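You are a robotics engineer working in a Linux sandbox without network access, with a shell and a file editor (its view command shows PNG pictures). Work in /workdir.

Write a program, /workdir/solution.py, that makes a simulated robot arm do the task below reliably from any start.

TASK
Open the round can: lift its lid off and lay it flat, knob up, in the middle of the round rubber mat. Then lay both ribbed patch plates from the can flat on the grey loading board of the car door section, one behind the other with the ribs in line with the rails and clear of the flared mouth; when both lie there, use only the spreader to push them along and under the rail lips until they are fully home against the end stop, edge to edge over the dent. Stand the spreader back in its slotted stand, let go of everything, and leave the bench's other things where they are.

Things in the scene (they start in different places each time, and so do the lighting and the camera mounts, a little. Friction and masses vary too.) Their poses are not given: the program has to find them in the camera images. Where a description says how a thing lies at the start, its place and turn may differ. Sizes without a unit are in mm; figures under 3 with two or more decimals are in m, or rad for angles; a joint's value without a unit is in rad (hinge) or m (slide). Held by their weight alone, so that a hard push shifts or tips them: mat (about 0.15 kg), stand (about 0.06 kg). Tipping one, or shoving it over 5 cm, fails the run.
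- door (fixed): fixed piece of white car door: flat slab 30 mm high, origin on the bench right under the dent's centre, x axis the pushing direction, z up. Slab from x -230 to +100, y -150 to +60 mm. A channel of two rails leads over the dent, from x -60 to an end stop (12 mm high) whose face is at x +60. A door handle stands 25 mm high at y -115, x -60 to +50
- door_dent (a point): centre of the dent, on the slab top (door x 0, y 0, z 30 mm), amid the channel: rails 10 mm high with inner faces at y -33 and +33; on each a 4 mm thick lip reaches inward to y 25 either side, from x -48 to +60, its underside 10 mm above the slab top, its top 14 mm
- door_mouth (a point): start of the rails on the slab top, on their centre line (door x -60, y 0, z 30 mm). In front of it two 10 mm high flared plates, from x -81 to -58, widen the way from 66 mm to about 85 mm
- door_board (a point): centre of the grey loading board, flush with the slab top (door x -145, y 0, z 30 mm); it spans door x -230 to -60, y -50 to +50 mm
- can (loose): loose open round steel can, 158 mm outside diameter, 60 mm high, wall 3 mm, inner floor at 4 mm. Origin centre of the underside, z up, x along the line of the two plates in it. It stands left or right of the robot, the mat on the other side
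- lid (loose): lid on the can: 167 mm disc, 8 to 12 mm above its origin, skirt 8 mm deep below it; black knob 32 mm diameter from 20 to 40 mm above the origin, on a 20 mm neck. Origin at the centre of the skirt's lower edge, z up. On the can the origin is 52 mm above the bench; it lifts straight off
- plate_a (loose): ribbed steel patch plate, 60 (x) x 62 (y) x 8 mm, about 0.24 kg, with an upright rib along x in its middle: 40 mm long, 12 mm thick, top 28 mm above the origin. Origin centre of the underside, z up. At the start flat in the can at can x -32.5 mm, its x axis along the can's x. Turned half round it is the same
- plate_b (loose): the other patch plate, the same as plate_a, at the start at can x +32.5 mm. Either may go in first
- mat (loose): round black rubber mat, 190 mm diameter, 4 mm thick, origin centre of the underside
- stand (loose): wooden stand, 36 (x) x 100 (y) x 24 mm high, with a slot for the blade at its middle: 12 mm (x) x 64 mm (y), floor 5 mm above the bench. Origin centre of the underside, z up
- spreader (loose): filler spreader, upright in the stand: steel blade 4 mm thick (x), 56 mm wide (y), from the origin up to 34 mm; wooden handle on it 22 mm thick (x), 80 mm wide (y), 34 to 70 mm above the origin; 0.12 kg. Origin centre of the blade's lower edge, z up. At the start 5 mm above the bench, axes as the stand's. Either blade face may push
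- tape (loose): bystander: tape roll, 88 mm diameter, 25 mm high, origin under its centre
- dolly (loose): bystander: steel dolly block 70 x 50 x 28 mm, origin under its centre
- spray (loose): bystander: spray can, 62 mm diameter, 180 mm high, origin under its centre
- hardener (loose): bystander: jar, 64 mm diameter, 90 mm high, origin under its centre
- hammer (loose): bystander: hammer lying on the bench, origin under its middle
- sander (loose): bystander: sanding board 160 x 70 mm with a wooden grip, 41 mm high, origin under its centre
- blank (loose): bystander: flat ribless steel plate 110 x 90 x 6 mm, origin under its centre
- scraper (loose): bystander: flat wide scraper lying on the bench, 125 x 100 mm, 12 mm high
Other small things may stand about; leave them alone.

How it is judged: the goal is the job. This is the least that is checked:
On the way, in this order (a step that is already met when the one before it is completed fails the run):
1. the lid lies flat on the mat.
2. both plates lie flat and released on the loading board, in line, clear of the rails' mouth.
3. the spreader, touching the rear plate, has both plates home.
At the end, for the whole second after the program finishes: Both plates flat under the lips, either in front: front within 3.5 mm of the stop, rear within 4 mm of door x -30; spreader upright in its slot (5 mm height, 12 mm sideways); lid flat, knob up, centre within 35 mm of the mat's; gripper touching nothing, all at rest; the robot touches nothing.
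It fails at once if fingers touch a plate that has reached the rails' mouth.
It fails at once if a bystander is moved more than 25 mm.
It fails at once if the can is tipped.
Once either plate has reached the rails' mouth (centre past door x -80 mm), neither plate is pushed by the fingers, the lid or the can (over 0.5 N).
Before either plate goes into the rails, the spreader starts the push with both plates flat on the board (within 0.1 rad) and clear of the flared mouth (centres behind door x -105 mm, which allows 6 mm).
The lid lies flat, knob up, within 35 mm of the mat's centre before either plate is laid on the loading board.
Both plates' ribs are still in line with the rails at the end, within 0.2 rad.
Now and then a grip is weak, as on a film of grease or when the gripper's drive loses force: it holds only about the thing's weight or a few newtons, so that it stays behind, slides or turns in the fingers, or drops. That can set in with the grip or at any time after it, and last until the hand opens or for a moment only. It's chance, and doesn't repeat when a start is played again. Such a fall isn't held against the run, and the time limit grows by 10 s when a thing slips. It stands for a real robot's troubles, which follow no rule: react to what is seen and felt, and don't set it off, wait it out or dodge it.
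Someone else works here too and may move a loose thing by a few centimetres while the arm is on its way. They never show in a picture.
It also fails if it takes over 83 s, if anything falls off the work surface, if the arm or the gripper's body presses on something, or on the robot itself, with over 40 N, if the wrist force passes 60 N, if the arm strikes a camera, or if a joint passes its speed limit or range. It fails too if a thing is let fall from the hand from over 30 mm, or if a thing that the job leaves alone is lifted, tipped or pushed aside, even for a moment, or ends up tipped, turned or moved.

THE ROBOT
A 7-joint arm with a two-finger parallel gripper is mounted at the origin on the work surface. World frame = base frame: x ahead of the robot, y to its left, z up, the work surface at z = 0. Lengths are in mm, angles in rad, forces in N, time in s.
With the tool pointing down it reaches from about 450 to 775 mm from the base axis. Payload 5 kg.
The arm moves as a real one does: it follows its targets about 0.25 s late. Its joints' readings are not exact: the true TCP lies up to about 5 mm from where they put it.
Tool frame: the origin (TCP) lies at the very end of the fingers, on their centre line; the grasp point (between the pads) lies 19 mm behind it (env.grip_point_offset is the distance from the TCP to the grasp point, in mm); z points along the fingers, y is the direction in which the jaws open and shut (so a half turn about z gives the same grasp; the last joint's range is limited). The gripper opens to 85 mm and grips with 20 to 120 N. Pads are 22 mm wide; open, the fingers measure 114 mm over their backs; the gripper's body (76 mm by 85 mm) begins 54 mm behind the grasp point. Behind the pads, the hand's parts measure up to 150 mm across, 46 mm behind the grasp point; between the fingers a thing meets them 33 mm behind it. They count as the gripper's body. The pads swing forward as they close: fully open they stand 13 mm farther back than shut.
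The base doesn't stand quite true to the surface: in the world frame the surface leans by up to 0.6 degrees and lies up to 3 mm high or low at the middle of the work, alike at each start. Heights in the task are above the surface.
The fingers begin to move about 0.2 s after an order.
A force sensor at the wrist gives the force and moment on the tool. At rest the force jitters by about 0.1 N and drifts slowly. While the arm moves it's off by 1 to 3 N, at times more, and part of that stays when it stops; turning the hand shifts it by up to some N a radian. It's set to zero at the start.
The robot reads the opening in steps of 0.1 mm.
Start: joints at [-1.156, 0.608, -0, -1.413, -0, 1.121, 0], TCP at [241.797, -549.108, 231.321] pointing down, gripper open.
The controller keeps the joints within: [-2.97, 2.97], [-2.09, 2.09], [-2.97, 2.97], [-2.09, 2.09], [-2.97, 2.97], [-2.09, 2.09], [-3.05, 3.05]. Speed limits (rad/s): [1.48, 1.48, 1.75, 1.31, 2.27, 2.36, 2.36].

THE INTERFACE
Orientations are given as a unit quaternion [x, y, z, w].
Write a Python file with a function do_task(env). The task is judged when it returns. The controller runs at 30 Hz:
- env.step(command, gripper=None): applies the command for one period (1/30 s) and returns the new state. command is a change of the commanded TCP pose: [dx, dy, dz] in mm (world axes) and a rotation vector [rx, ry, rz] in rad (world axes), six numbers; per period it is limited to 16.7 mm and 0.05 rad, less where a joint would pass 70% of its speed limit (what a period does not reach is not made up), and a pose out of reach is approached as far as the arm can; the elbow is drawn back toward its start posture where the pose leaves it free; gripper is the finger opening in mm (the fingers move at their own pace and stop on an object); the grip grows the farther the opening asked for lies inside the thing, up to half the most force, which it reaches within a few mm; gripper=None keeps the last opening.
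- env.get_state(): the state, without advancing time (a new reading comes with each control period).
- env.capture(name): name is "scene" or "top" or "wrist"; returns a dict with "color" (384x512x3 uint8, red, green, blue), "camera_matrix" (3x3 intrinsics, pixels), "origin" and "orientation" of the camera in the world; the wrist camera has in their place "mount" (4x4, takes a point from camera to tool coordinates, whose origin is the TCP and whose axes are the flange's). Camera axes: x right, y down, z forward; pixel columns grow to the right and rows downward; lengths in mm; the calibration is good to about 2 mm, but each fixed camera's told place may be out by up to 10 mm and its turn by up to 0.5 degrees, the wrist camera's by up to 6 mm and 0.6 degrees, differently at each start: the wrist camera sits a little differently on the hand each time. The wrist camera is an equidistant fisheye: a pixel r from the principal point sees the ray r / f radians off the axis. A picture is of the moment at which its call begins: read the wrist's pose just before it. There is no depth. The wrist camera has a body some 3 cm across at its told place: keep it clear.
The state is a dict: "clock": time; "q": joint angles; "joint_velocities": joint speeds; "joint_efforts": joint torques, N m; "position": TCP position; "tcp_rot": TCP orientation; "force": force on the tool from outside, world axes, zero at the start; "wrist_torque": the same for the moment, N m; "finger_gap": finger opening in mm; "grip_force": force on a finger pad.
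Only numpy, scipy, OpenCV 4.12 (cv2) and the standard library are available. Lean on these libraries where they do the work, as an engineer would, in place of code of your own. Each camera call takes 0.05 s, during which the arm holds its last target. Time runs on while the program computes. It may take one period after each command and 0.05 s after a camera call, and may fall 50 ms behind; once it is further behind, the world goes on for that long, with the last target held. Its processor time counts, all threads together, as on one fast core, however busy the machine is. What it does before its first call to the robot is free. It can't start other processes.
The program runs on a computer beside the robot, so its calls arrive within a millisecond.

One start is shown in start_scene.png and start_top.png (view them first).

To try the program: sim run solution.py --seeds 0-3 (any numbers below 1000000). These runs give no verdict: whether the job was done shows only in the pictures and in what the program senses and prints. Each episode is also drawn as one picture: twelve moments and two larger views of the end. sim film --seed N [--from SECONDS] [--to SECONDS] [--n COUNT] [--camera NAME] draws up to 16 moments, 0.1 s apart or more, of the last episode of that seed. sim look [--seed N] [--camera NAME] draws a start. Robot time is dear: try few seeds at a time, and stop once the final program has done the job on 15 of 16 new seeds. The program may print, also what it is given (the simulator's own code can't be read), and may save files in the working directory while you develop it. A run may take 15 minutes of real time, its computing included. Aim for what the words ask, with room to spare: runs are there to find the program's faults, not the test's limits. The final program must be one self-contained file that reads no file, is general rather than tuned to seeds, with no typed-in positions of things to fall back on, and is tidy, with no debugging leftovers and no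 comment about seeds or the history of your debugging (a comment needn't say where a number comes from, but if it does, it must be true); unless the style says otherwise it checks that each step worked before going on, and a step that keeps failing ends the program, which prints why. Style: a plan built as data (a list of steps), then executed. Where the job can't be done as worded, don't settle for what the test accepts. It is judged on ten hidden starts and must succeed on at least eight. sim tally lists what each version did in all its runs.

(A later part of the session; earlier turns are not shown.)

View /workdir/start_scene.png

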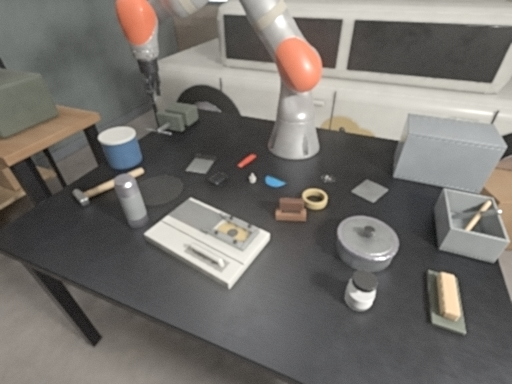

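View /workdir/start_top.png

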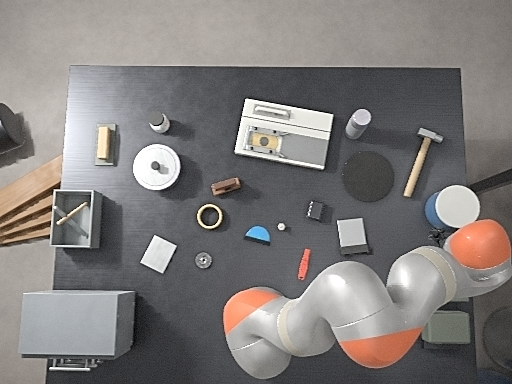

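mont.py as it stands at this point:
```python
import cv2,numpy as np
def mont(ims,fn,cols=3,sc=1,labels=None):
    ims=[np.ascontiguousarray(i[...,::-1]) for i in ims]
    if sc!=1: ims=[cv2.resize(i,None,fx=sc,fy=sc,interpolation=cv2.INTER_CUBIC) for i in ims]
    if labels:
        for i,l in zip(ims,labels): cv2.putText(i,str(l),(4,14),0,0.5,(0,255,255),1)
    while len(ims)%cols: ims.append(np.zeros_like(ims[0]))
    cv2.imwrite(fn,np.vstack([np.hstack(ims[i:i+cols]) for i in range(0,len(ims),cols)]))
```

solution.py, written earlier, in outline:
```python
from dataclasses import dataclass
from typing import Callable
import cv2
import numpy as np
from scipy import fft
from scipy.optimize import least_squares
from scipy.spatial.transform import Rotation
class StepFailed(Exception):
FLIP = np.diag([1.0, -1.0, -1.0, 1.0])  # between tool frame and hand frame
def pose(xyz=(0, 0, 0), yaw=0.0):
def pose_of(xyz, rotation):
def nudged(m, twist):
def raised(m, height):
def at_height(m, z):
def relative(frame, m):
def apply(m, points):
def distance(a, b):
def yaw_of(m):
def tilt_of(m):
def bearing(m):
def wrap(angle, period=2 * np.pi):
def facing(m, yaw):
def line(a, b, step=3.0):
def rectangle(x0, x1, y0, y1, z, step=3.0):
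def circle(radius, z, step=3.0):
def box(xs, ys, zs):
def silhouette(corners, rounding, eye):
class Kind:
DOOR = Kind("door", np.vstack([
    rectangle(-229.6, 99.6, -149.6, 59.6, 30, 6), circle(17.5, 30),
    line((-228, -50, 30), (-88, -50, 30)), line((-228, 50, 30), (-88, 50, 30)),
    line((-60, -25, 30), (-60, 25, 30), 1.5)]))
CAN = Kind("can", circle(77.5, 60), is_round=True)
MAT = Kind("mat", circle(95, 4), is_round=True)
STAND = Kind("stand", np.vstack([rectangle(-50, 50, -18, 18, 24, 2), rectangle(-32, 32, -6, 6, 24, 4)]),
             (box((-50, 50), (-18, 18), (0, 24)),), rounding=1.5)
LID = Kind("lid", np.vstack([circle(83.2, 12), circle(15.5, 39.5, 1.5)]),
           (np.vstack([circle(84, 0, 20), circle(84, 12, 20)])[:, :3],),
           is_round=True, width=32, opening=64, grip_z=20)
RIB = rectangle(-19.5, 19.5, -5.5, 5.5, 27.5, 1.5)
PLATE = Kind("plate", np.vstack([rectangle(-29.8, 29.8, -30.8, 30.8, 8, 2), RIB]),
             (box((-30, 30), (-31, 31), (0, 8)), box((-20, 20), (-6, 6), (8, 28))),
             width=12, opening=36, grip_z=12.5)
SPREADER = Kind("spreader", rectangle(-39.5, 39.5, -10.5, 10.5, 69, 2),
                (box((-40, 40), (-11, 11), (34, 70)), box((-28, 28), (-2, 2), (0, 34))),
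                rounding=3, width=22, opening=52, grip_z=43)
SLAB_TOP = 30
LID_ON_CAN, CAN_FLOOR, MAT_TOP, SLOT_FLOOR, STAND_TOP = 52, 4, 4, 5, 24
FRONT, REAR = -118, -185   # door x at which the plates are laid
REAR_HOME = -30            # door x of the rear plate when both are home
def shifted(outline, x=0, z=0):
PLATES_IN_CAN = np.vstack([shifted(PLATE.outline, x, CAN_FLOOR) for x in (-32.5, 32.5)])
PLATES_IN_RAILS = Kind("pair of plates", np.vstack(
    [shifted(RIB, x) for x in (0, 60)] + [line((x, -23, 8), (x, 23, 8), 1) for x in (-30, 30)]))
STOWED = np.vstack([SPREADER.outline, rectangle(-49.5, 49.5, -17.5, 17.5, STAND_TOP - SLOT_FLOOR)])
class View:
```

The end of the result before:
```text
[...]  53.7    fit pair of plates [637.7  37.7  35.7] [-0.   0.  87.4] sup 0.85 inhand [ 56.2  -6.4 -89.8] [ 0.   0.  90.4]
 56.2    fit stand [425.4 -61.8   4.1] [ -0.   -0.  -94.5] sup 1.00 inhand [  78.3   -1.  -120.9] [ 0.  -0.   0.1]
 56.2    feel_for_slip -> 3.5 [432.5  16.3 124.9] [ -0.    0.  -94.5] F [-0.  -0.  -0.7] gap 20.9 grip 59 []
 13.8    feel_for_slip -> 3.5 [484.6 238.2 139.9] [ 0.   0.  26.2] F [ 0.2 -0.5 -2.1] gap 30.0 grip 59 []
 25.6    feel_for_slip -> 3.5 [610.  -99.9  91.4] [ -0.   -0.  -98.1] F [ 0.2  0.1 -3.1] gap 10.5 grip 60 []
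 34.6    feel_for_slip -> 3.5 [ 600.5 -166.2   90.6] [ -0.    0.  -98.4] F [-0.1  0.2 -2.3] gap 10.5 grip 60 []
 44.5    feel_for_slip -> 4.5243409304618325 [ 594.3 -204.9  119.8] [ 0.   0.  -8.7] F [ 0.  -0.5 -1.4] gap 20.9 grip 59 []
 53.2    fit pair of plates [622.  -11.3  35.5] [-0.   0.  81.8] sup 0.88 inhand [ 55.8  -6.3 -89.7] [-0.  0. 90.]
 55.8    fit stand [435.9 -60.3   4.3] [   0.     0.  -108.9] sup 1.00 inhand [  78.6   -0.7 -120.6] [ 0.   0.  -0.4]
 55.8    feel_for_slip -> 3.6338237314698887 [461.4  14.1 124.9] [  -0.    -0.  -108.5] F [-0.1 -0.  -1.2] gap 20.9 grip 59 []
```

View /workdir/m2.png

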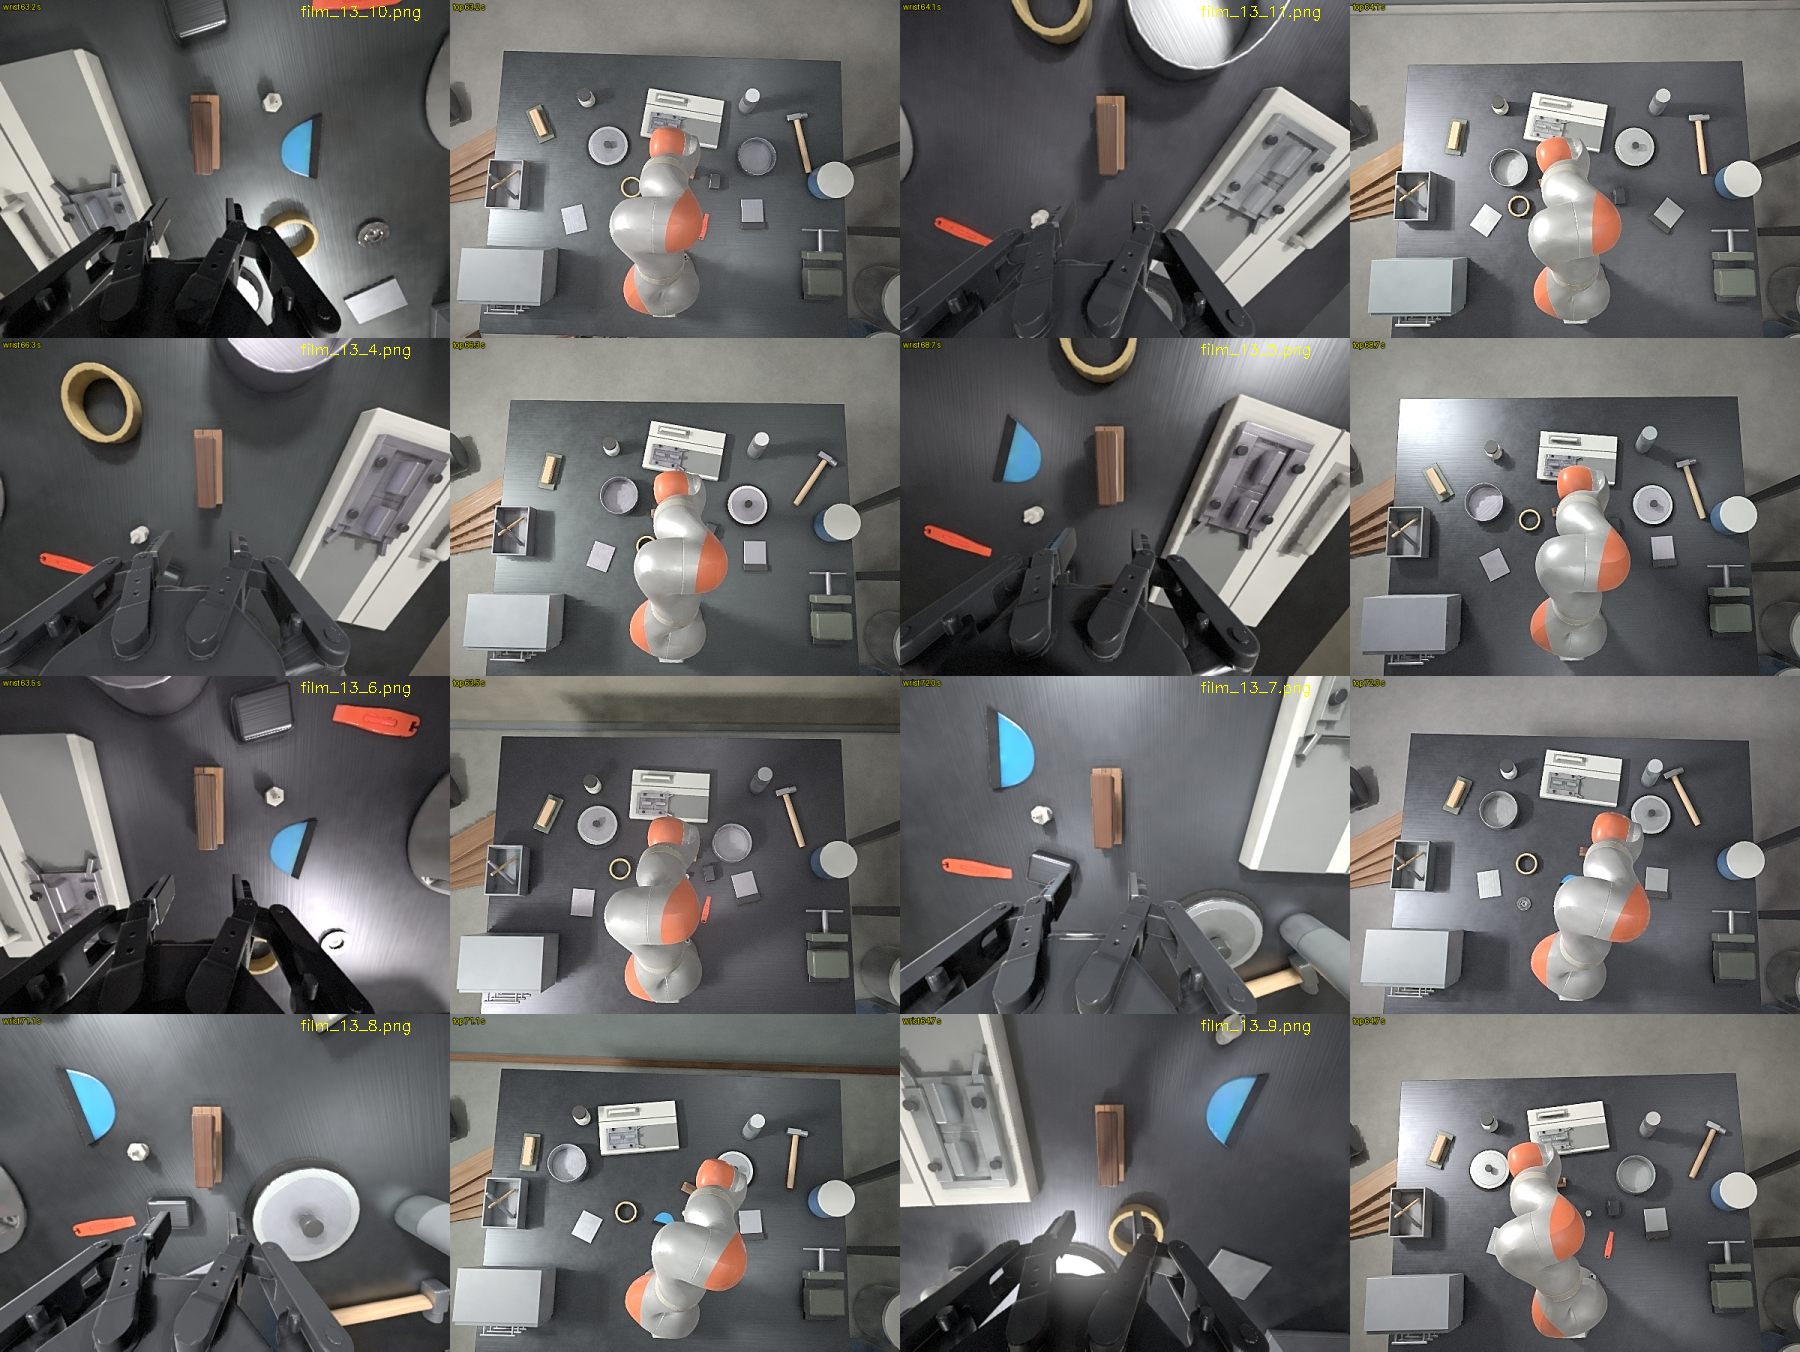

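```bash
cd /workdir; for s in $(seq 40 89); do sim look --seed $s --camera top | awk '{print $2}' | xargs -I{} mv {} looks/top_$s.png; done; cat > t4.py <<'E'
from solution import *
import solution,pickle,glob
from mont import mont
np.set_printoptions(precision=0,suppress=True)
log,caps=pickle.load(open('data/probe1.pkl','rb'))
class E:
    def get_state(s): return caps[0][2]
    def capture(s,n): return s.c if n=='top' else caps[2][3]
sc=[];S=solution.search
def spy(*a,**k):
    r=S(*a,**k);sc.append(r[1]);return r
solution.search=spy
ims=[];rows=[]
for f in sorted(glob.glob('looks/top*')):
    e=E();e.c=dict(caps[0][3]);e.c['color']=cv2.imread(f)[...,::-1].copy();j=Job(e);sc.clear()
    try:j.survey()
    except StepFailed as x: print(f,x,sc);continue
    v=j.arm.look('top')
    sp,s=S(v,circle(30,180),(790,-330,0),170,[0],3,10,lambda g:(g[...,0]>680)&(apply(np.linalg.inv(j.door),g)[...,0]<-260))
    r=j.lid if j.lid[1,3]<0 else j.mat
    a=j.door@pose((-185,0,0));d=r[:2,3]-a[:2,3];u=np.clip((sp[:2,3]-a[:2,3])@d/(d@d),0,1)
    rows.append(sc[:4])
    print(f[-6:-4],' '.join('%.2f'%x for x in sc),'spray',sp[:2,3],'%.2f'%s,'door',relative(j.door,sp)[:2,3],'can' if r is j.lid else 'mat','%.0f'%distance(r,sp),'path %.0f'%np.linalg.norm(a[:2,3]+u*d-sp[:2,3]),'r %.0f %.0f %.0f'%tuple(np.hypot(*m[:2,3]) for m in (j.lid,j.mat,j.spreader)))
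    im=v.rgb.copy()
    for m,o in((j.lid,LID.outline),(j.mat,MAT.outline),(j.spreader,STOWED),(sp,circle(30,180))):
        for u in v.project(apply(m,o[::3,:3])): cv2.circle(im,tuple(np.rint(u).astype(int)),0,(255,0,0))
    ims.append(im[80:250,110:430])
np.set_printoptions(precision=2);print(np.min(rows,0))
mont(ims[20:],'m.png',6)
for f in glob.glob('data/run_*.pkl'):
    q=np.array([s['q'] for c,g,s in pickle.load(open(f,'rb'))['log']]);print(abs(q).max(0))
E
python3 t4.py
```

View /workdir/m.png

```text
10 0.75 0.87 0.65 0.51 spray [ 715. -309.] 0.90 door [-331. -133.] can 225 path 177 r 597 633 444
11 0.79 0.89 0.74 0.52 spray [ 712. -351.] 0.90 door [-432. -181.] mat 196 path 196 r 534 598 420
12 0.76 0.91 0.88 0.52 spray [ 721. -354.] 0.87 door [-404. -182.] can 229 path 229 r 574 663 432
13 0.79 0.83 0.65 0.44 spray [ 772. -360.] 0.83 door [-518. -130.] mat 170 path 170 r 635 683 508
14 0.71 0.84 0.42 0.52 spray [ 757. -315.] 0.90 door [-497.   17.] mat 186 path 181 r 650 635 454
15 0.79 0.87 0.57 0.40 spray [ 748. -378.] 0.88 door [-416. -122.] mat 327 path 259 r 606 512 441
16 0.79 0.88 0.72 0.64 spray [ 712. -366.] 0.89 door [-526.  -89.] mat 298 path 248 r 638 552 416
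17 0.70 0.83 0.38 0.56 spray [ 733. -360.] 0.89 door [-490.  -83.] mat 252 path 223 r 590 586 470
18 0.77 0.85 0.65 0.46 spray [ 682. -357.] 0.76 door [-478.  -95.] mat 190 path 190 r 639 589 465
19 0.78 0.86 0.68 0.41 spray [ 730. -273.] 0.83 door [-311.  -90.] mat 248 path 153 r 640 543 555
20 0.78 0.87 0.84 0.39 spray [ 718. -336.] 0.87 door [-396.  -26.] can 240 path 176 r 569 671 455
21 0.76 0.80 0.78 0.48 spray [ 820. -273.] 0.92 door [-320. -142.] mat 472 path 196 r 604 496 456
22 0.71 0.88 0.50 0.56 spray [ 742. -408.] 0.84 door [-494.  -77.] can 218 path 218 r 631 695 419
23 0.75 0.89 0.70 0.51 spray [ 736. -366.] 0.82 door [-332. -101.] mat 235 path 174 r 593 596 455
24 0.77 0.85 0.53 0.53 spray [ 697. -408.] 0.92 door [-393.  -25.] mat 172 path 151 r 720 647 472
25 0.74 0.87 0.91 0.50 spray [ 748. -321.] 0.88 door [-510.   -2.] can 209 path 175 r 653 697 511
26 0.81 0.85 0.87 0.40 spray [ 718. -393.] 0.91 door [-409.  -41.] mat 203 path 172 r 610 639 490
27 0.79 0.84 0.73 0.52 spray [ 703. -300.] 0.16 door [-276.  -92.] mat 328 path 129 r 693 470 471
28 0.82 0.87 0.76 0.56 spray [ 691. -324.] 0.13 door [-453. -190.] mat 207 path 207 r 628 559 401
29 0.76 0.87 0.92 0.44 spray [ 685. -339.] 0.87 door [-442. -122.] mat 220 path 177 r 483 629 414
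30 0.71 0.92 0.92 0.53 spray [ 745. -333.] 0.86 door [-432.  -31.] can 294 path 217 r 543 574 403
31 0.84 0.87 0.80 0.49 spray [ 709. -375.] 0.84 door [-477.  -53.] mat 194 path 176 r 579 627 431
32 0.74 0.84 0.93 0.51 spray [ 742. -360.] 0.88 door [-541.  -75.] can 201 path 201 r 648 561 455
33 0.67 0.87 0.50 0.45 spray [ 742. -399.] 0.87 door [-475.  -65.] can 305 path 271 r 539 713 486
34 0.77 0.83 0.86 0.56 spray [ 682. -351.] 0.23 door [-529. -112.] mat 195 path 195 r 664 579 435
35 0.74 0.83 0.87 0.50 spray [ 682. -351.] 0.20 door [-384.   17.] can 226 path 159 r 572 551 425
36 0.84 0.82 0.92 0.48 spray [ 688. -408.] 0.17 door [-386. -116.] can 284 path 209 r 590 644 425
37 0.80 0.90 0.59 0.54 spray [ 706. -354.] 0.88 door [-516.  -10.] can 299 path 256 r 504 450 416
38 0.81 0.85 0.79 0.60 spray [ 724. -393.] 0.87 door [-479.  -35.] can 181 path 164 r 670 666 490
39 0.81 0.90 0.55 0.52 spray [ 757. -390.] 0.87 door [-454.  -94.] mat 166 path 166 r 667 687 446
40 0.74 0.81 0.93 0.47 spray [ 733. -396.] 0.90 door [-454. -137.] mat 246 path 240 r 668 589 470
41 0.73 0.86 0.91 0.40 spray [ 862. -294.] 0.82 door [-334. -130.] can 343 path 197 r 665 752 504
42 0.76 0.81 0.66 0.42 spray [ 718. -348.] 0.86 door [-339.  -33.] mat 302 path 157 r 596 504 416
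43 0.70 0.85 0.85 0.52 spray [ 691. -360.] 0.86 door [-466.    1.] can 143 path 127 r 663 652 492
44 0.83 0.89 0.56 0.57 spray [ 754. -357.] 0.86 door [-361. -101.] mat 285 path 197 r 550 627 423
45 0.71 0.81 0.90 0.49 spray [ 751. -363.] 0.84 door [-349.  -26.] mat 262 path 164 r 677 583 457
46 0.81 0.88 0.79 0.48 spray [ 757. -366.] 0.85 door [-467.  -43.] can 202 path 180 r 662 683 481
47 0.72 0.87 0.80 0.57 spray [ 730. -345.] 0.91 door [-400. -190.] mat 244 path 229 r 650 601 461
48 0.80 0.90 0.89 0.49 spray [ 763. -396.] 0.90 door [-476. -146.] can 268 path 266 r 595 646 502
49 0.77 0.89 0.80 0.52 spray [ 724. -399.] 0.84 door [-516.  -59.] can 230 path 224 r 604 606 439
50 0.80 0.89 0.57 0.54 spray [ 685. -363.] 0.88 door [-353.    3.] can 247 path 151 r 561 547 414
51 0.73 0.78 0.89 0.51 spray [ 715. -336.] 0.82 door [-315.  -64.] mat 247 path 144 r 688 548 443
52 0.79 0.87 0.58 0.56 spray [ 691. -291.] 0.14 door [-284. -131.] can 205 path 144 r 628 609 413
53 0.81 0.85 0.73 0.47 spray [ 739. -360.] 0.90 door [-569.   28.] mat 240 path 240 r 638 592 495
54 0.71 0.79 0.83 0.43 spray [ 727. -348.] 0.92 door [-444.  -74.] mat 242 path 229 r 698 565 469
55 0.77 0.86 0.94 0.38 spray [ 739. -372.] 0.87 door [-525.  -88.] mat 257 path 239 r 632 580 485
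56 0.79 0.90 0.97 0.48 spray [ 772. -282.] 0.89 door [-399. -131.] can 247 path 230 r 581 688 473
57 0.84 0.85 0.88 0.50 spray [ 745. -399.] 0.89 door [-401.  -59.] mat 294 path 209 r 662 566 442
58 0.74 0.88 0.93 0.47 spray [ 691. -369.] 0.88 door [-508. -107.] can 279 path 262 r 513 540 410
59 0.74 0.92 0.82 0.41 spray [ 739. -309.] 0.89 door [-471.  -62.] can 184 path 163 r 638 579 548
60 0.78 0.89 0.95 0.41 spray [ 763. -336.] 0.92 door [-355.  -45.] can 348 path 176 r 493 693 432
61 0.80 0.88 0.92 0.58 spray [ 694. -342.] 0.11 door [-341. -102.] mat 218 path 174 r 664 601 436
62 0.75 0.92 0.35 0.55 spray [ 727. -336.] 0.90 door [-413.  -61.] can 214 path 192 r 589 699 452
63 0.68 0.79 0.61 0.52 spray [ 697. -333.] 0.78 door [-367.   39.] mat 215 path 120 r 571 623 434
64 0.71 0.87 0.46 0.57 spray [ 757. -294.] 0.84 door [-338.  -69.] mat 220 path 156 r 520 610 422
65 0.69 0.87 0.53 0.54 spray [ 742. -357.] 0.84 door [-346. -155.] can 267 path 220 r 575 662 440
66 0.79 0.84 0.49 0.39 spray [ 733. -402.] 0.90 door [-571. -128.] mat 254 path 254 r 595 583 434
67 0.74 0.90 0.55 0.48 spray [ 727. -384.] 0.87 door [-426.  -89.] can 314 path 256 r 514 619 407
68 0.80 0.90 0.87 0.51 spray [ 832. -258.] 0.12 door [-279. -256.] can 429 path 272 r 582 576 418
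69 0.72 0.85 0.71 0.50 spray [ 898. -273.] 0.15 door [-265. -268.] can 419 path 280 r 599 665 475
70 0.72 0.88 0.94 0.37 spray [ 727. -348.] 0.82 door [-482.   40.] can 178 path 176 r 628 685 450
71 0.74 0.85 0.64 0.35 spray [ 721. -363.] 0.87 door [-358.  -15.] mat 249 path 162 r 609 579 425
72 0.74 0.82 0.90 0.48 spray [ 685. -369.] 0.83 door [-486.  -89.] can 215 path 200 r 576 708 449
73 0.81 0.87 0.76 0.49 spray [ 739. -330.] 0.80 door [-321.  -25.] mat 208 path 132 r 677 609 479
74 0.82 0.89 0.98 0.44 spray [ 871. -363.] 0.14 door [-550. -230.] can 371 path 371 r 573 657 428
75 0.80 0.87 0.73 0.52 spray [ 706. -378.] 0.93 door [-365.  -12.] mat 246 path 163 r 642 578 426
76 0.66 0.87 0.69 0.48 spray [ 742. -381.] 0.89 door [-489.  -13.] can 213 path 213 r 635 474 459
77 0.79 0.90 0.69 0.58 spray [ 712. -387.] 0.86 door [-418. -103.] mat 214 path 184 r 628 634 432
78 0.70 0.80 0.92 0.46 spray [ 757. -357.] 0.90 door [-428.  -22.] can 235 path 189 r 629 666 486
79 0.65 0.88 0.61 0.42 spray [ 745. -393.] 0.91 door [-350. -145.] can 305 path 215 r 577 626 423
80 0.83 0.90 0.82 0.59 spray [ 733. -387.] 0.87 door [-525.  -89.] can 251 path 237 r 596 718 440
81 0.73 0.85 0.88 0.39 spray [ 742. -369.] 0.91 door [-416.  -55.] mat 335 path 220 r 584 534 436
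82 0.70 0.87 0.97 0.37 spray [ 748. -348.] 0.91 door [-541.   59.] can 209 path 201 r 619 701 460
83 0.74 0.84 0.94 0.34 spray [ 739. -327.] 0.80 door [-312.  -86.] can 224 path 135 r 671 609 431
84 0.84 0.87 0.96 0.55 spray [ 733. -330.] 0.89 door [-488.  -71.] can 273 path 221 r 603 642 450
85 0.82 0.89 0.60 0.49 spray [ 877. -444.] 0.11 door [-444. -266.] can 489 path 371 r 502 680 418
86 0.83 0.84 0.87 0.38 spray [ 718. -375.] 0.85 door [-467.  -61.] mat 193 path 189 r 684 619 484
87 0.83 0.88 0.70 0.50 spray [ 721. -333.] 0.88 door [-416. -115.] mat 213 path 206 r 579 588 440
88 0.79 0.83 0.81 0.56 spray [ 754. -387.] 0.88 door [-398.  -32.] mat 229 path 191 r 729 622 511
89 0.81 0.86 0.89 0.56 spray [ 709. -336.] 0.87 door [-340. -178.] mat 253 path 215 r 606 573 425
[0.65 0.78 0.35 0.34]
[1.16 0.93 0.4  2.04 0.33 1.12 1.91]
[1.16 1.04 0.35 1.91 0.32 1.19 1.81]
[1.16 1.1  0.3  2.01 0.27 1.14 2.55]
[1.16 1.02 0.35 1.99 0.28 1.12 2.17]
[1.16 0.99 0.34 2.01 0.29 1.12 2.26]
[1.16 0.94 0.36 2.   0.31 1.12 1.83]
[1.16 0.96 0.35 2.04 0.29 1.12 2.71]
[1.16 1.13 0.31 2.01 0.28 1.2  2.79]
```

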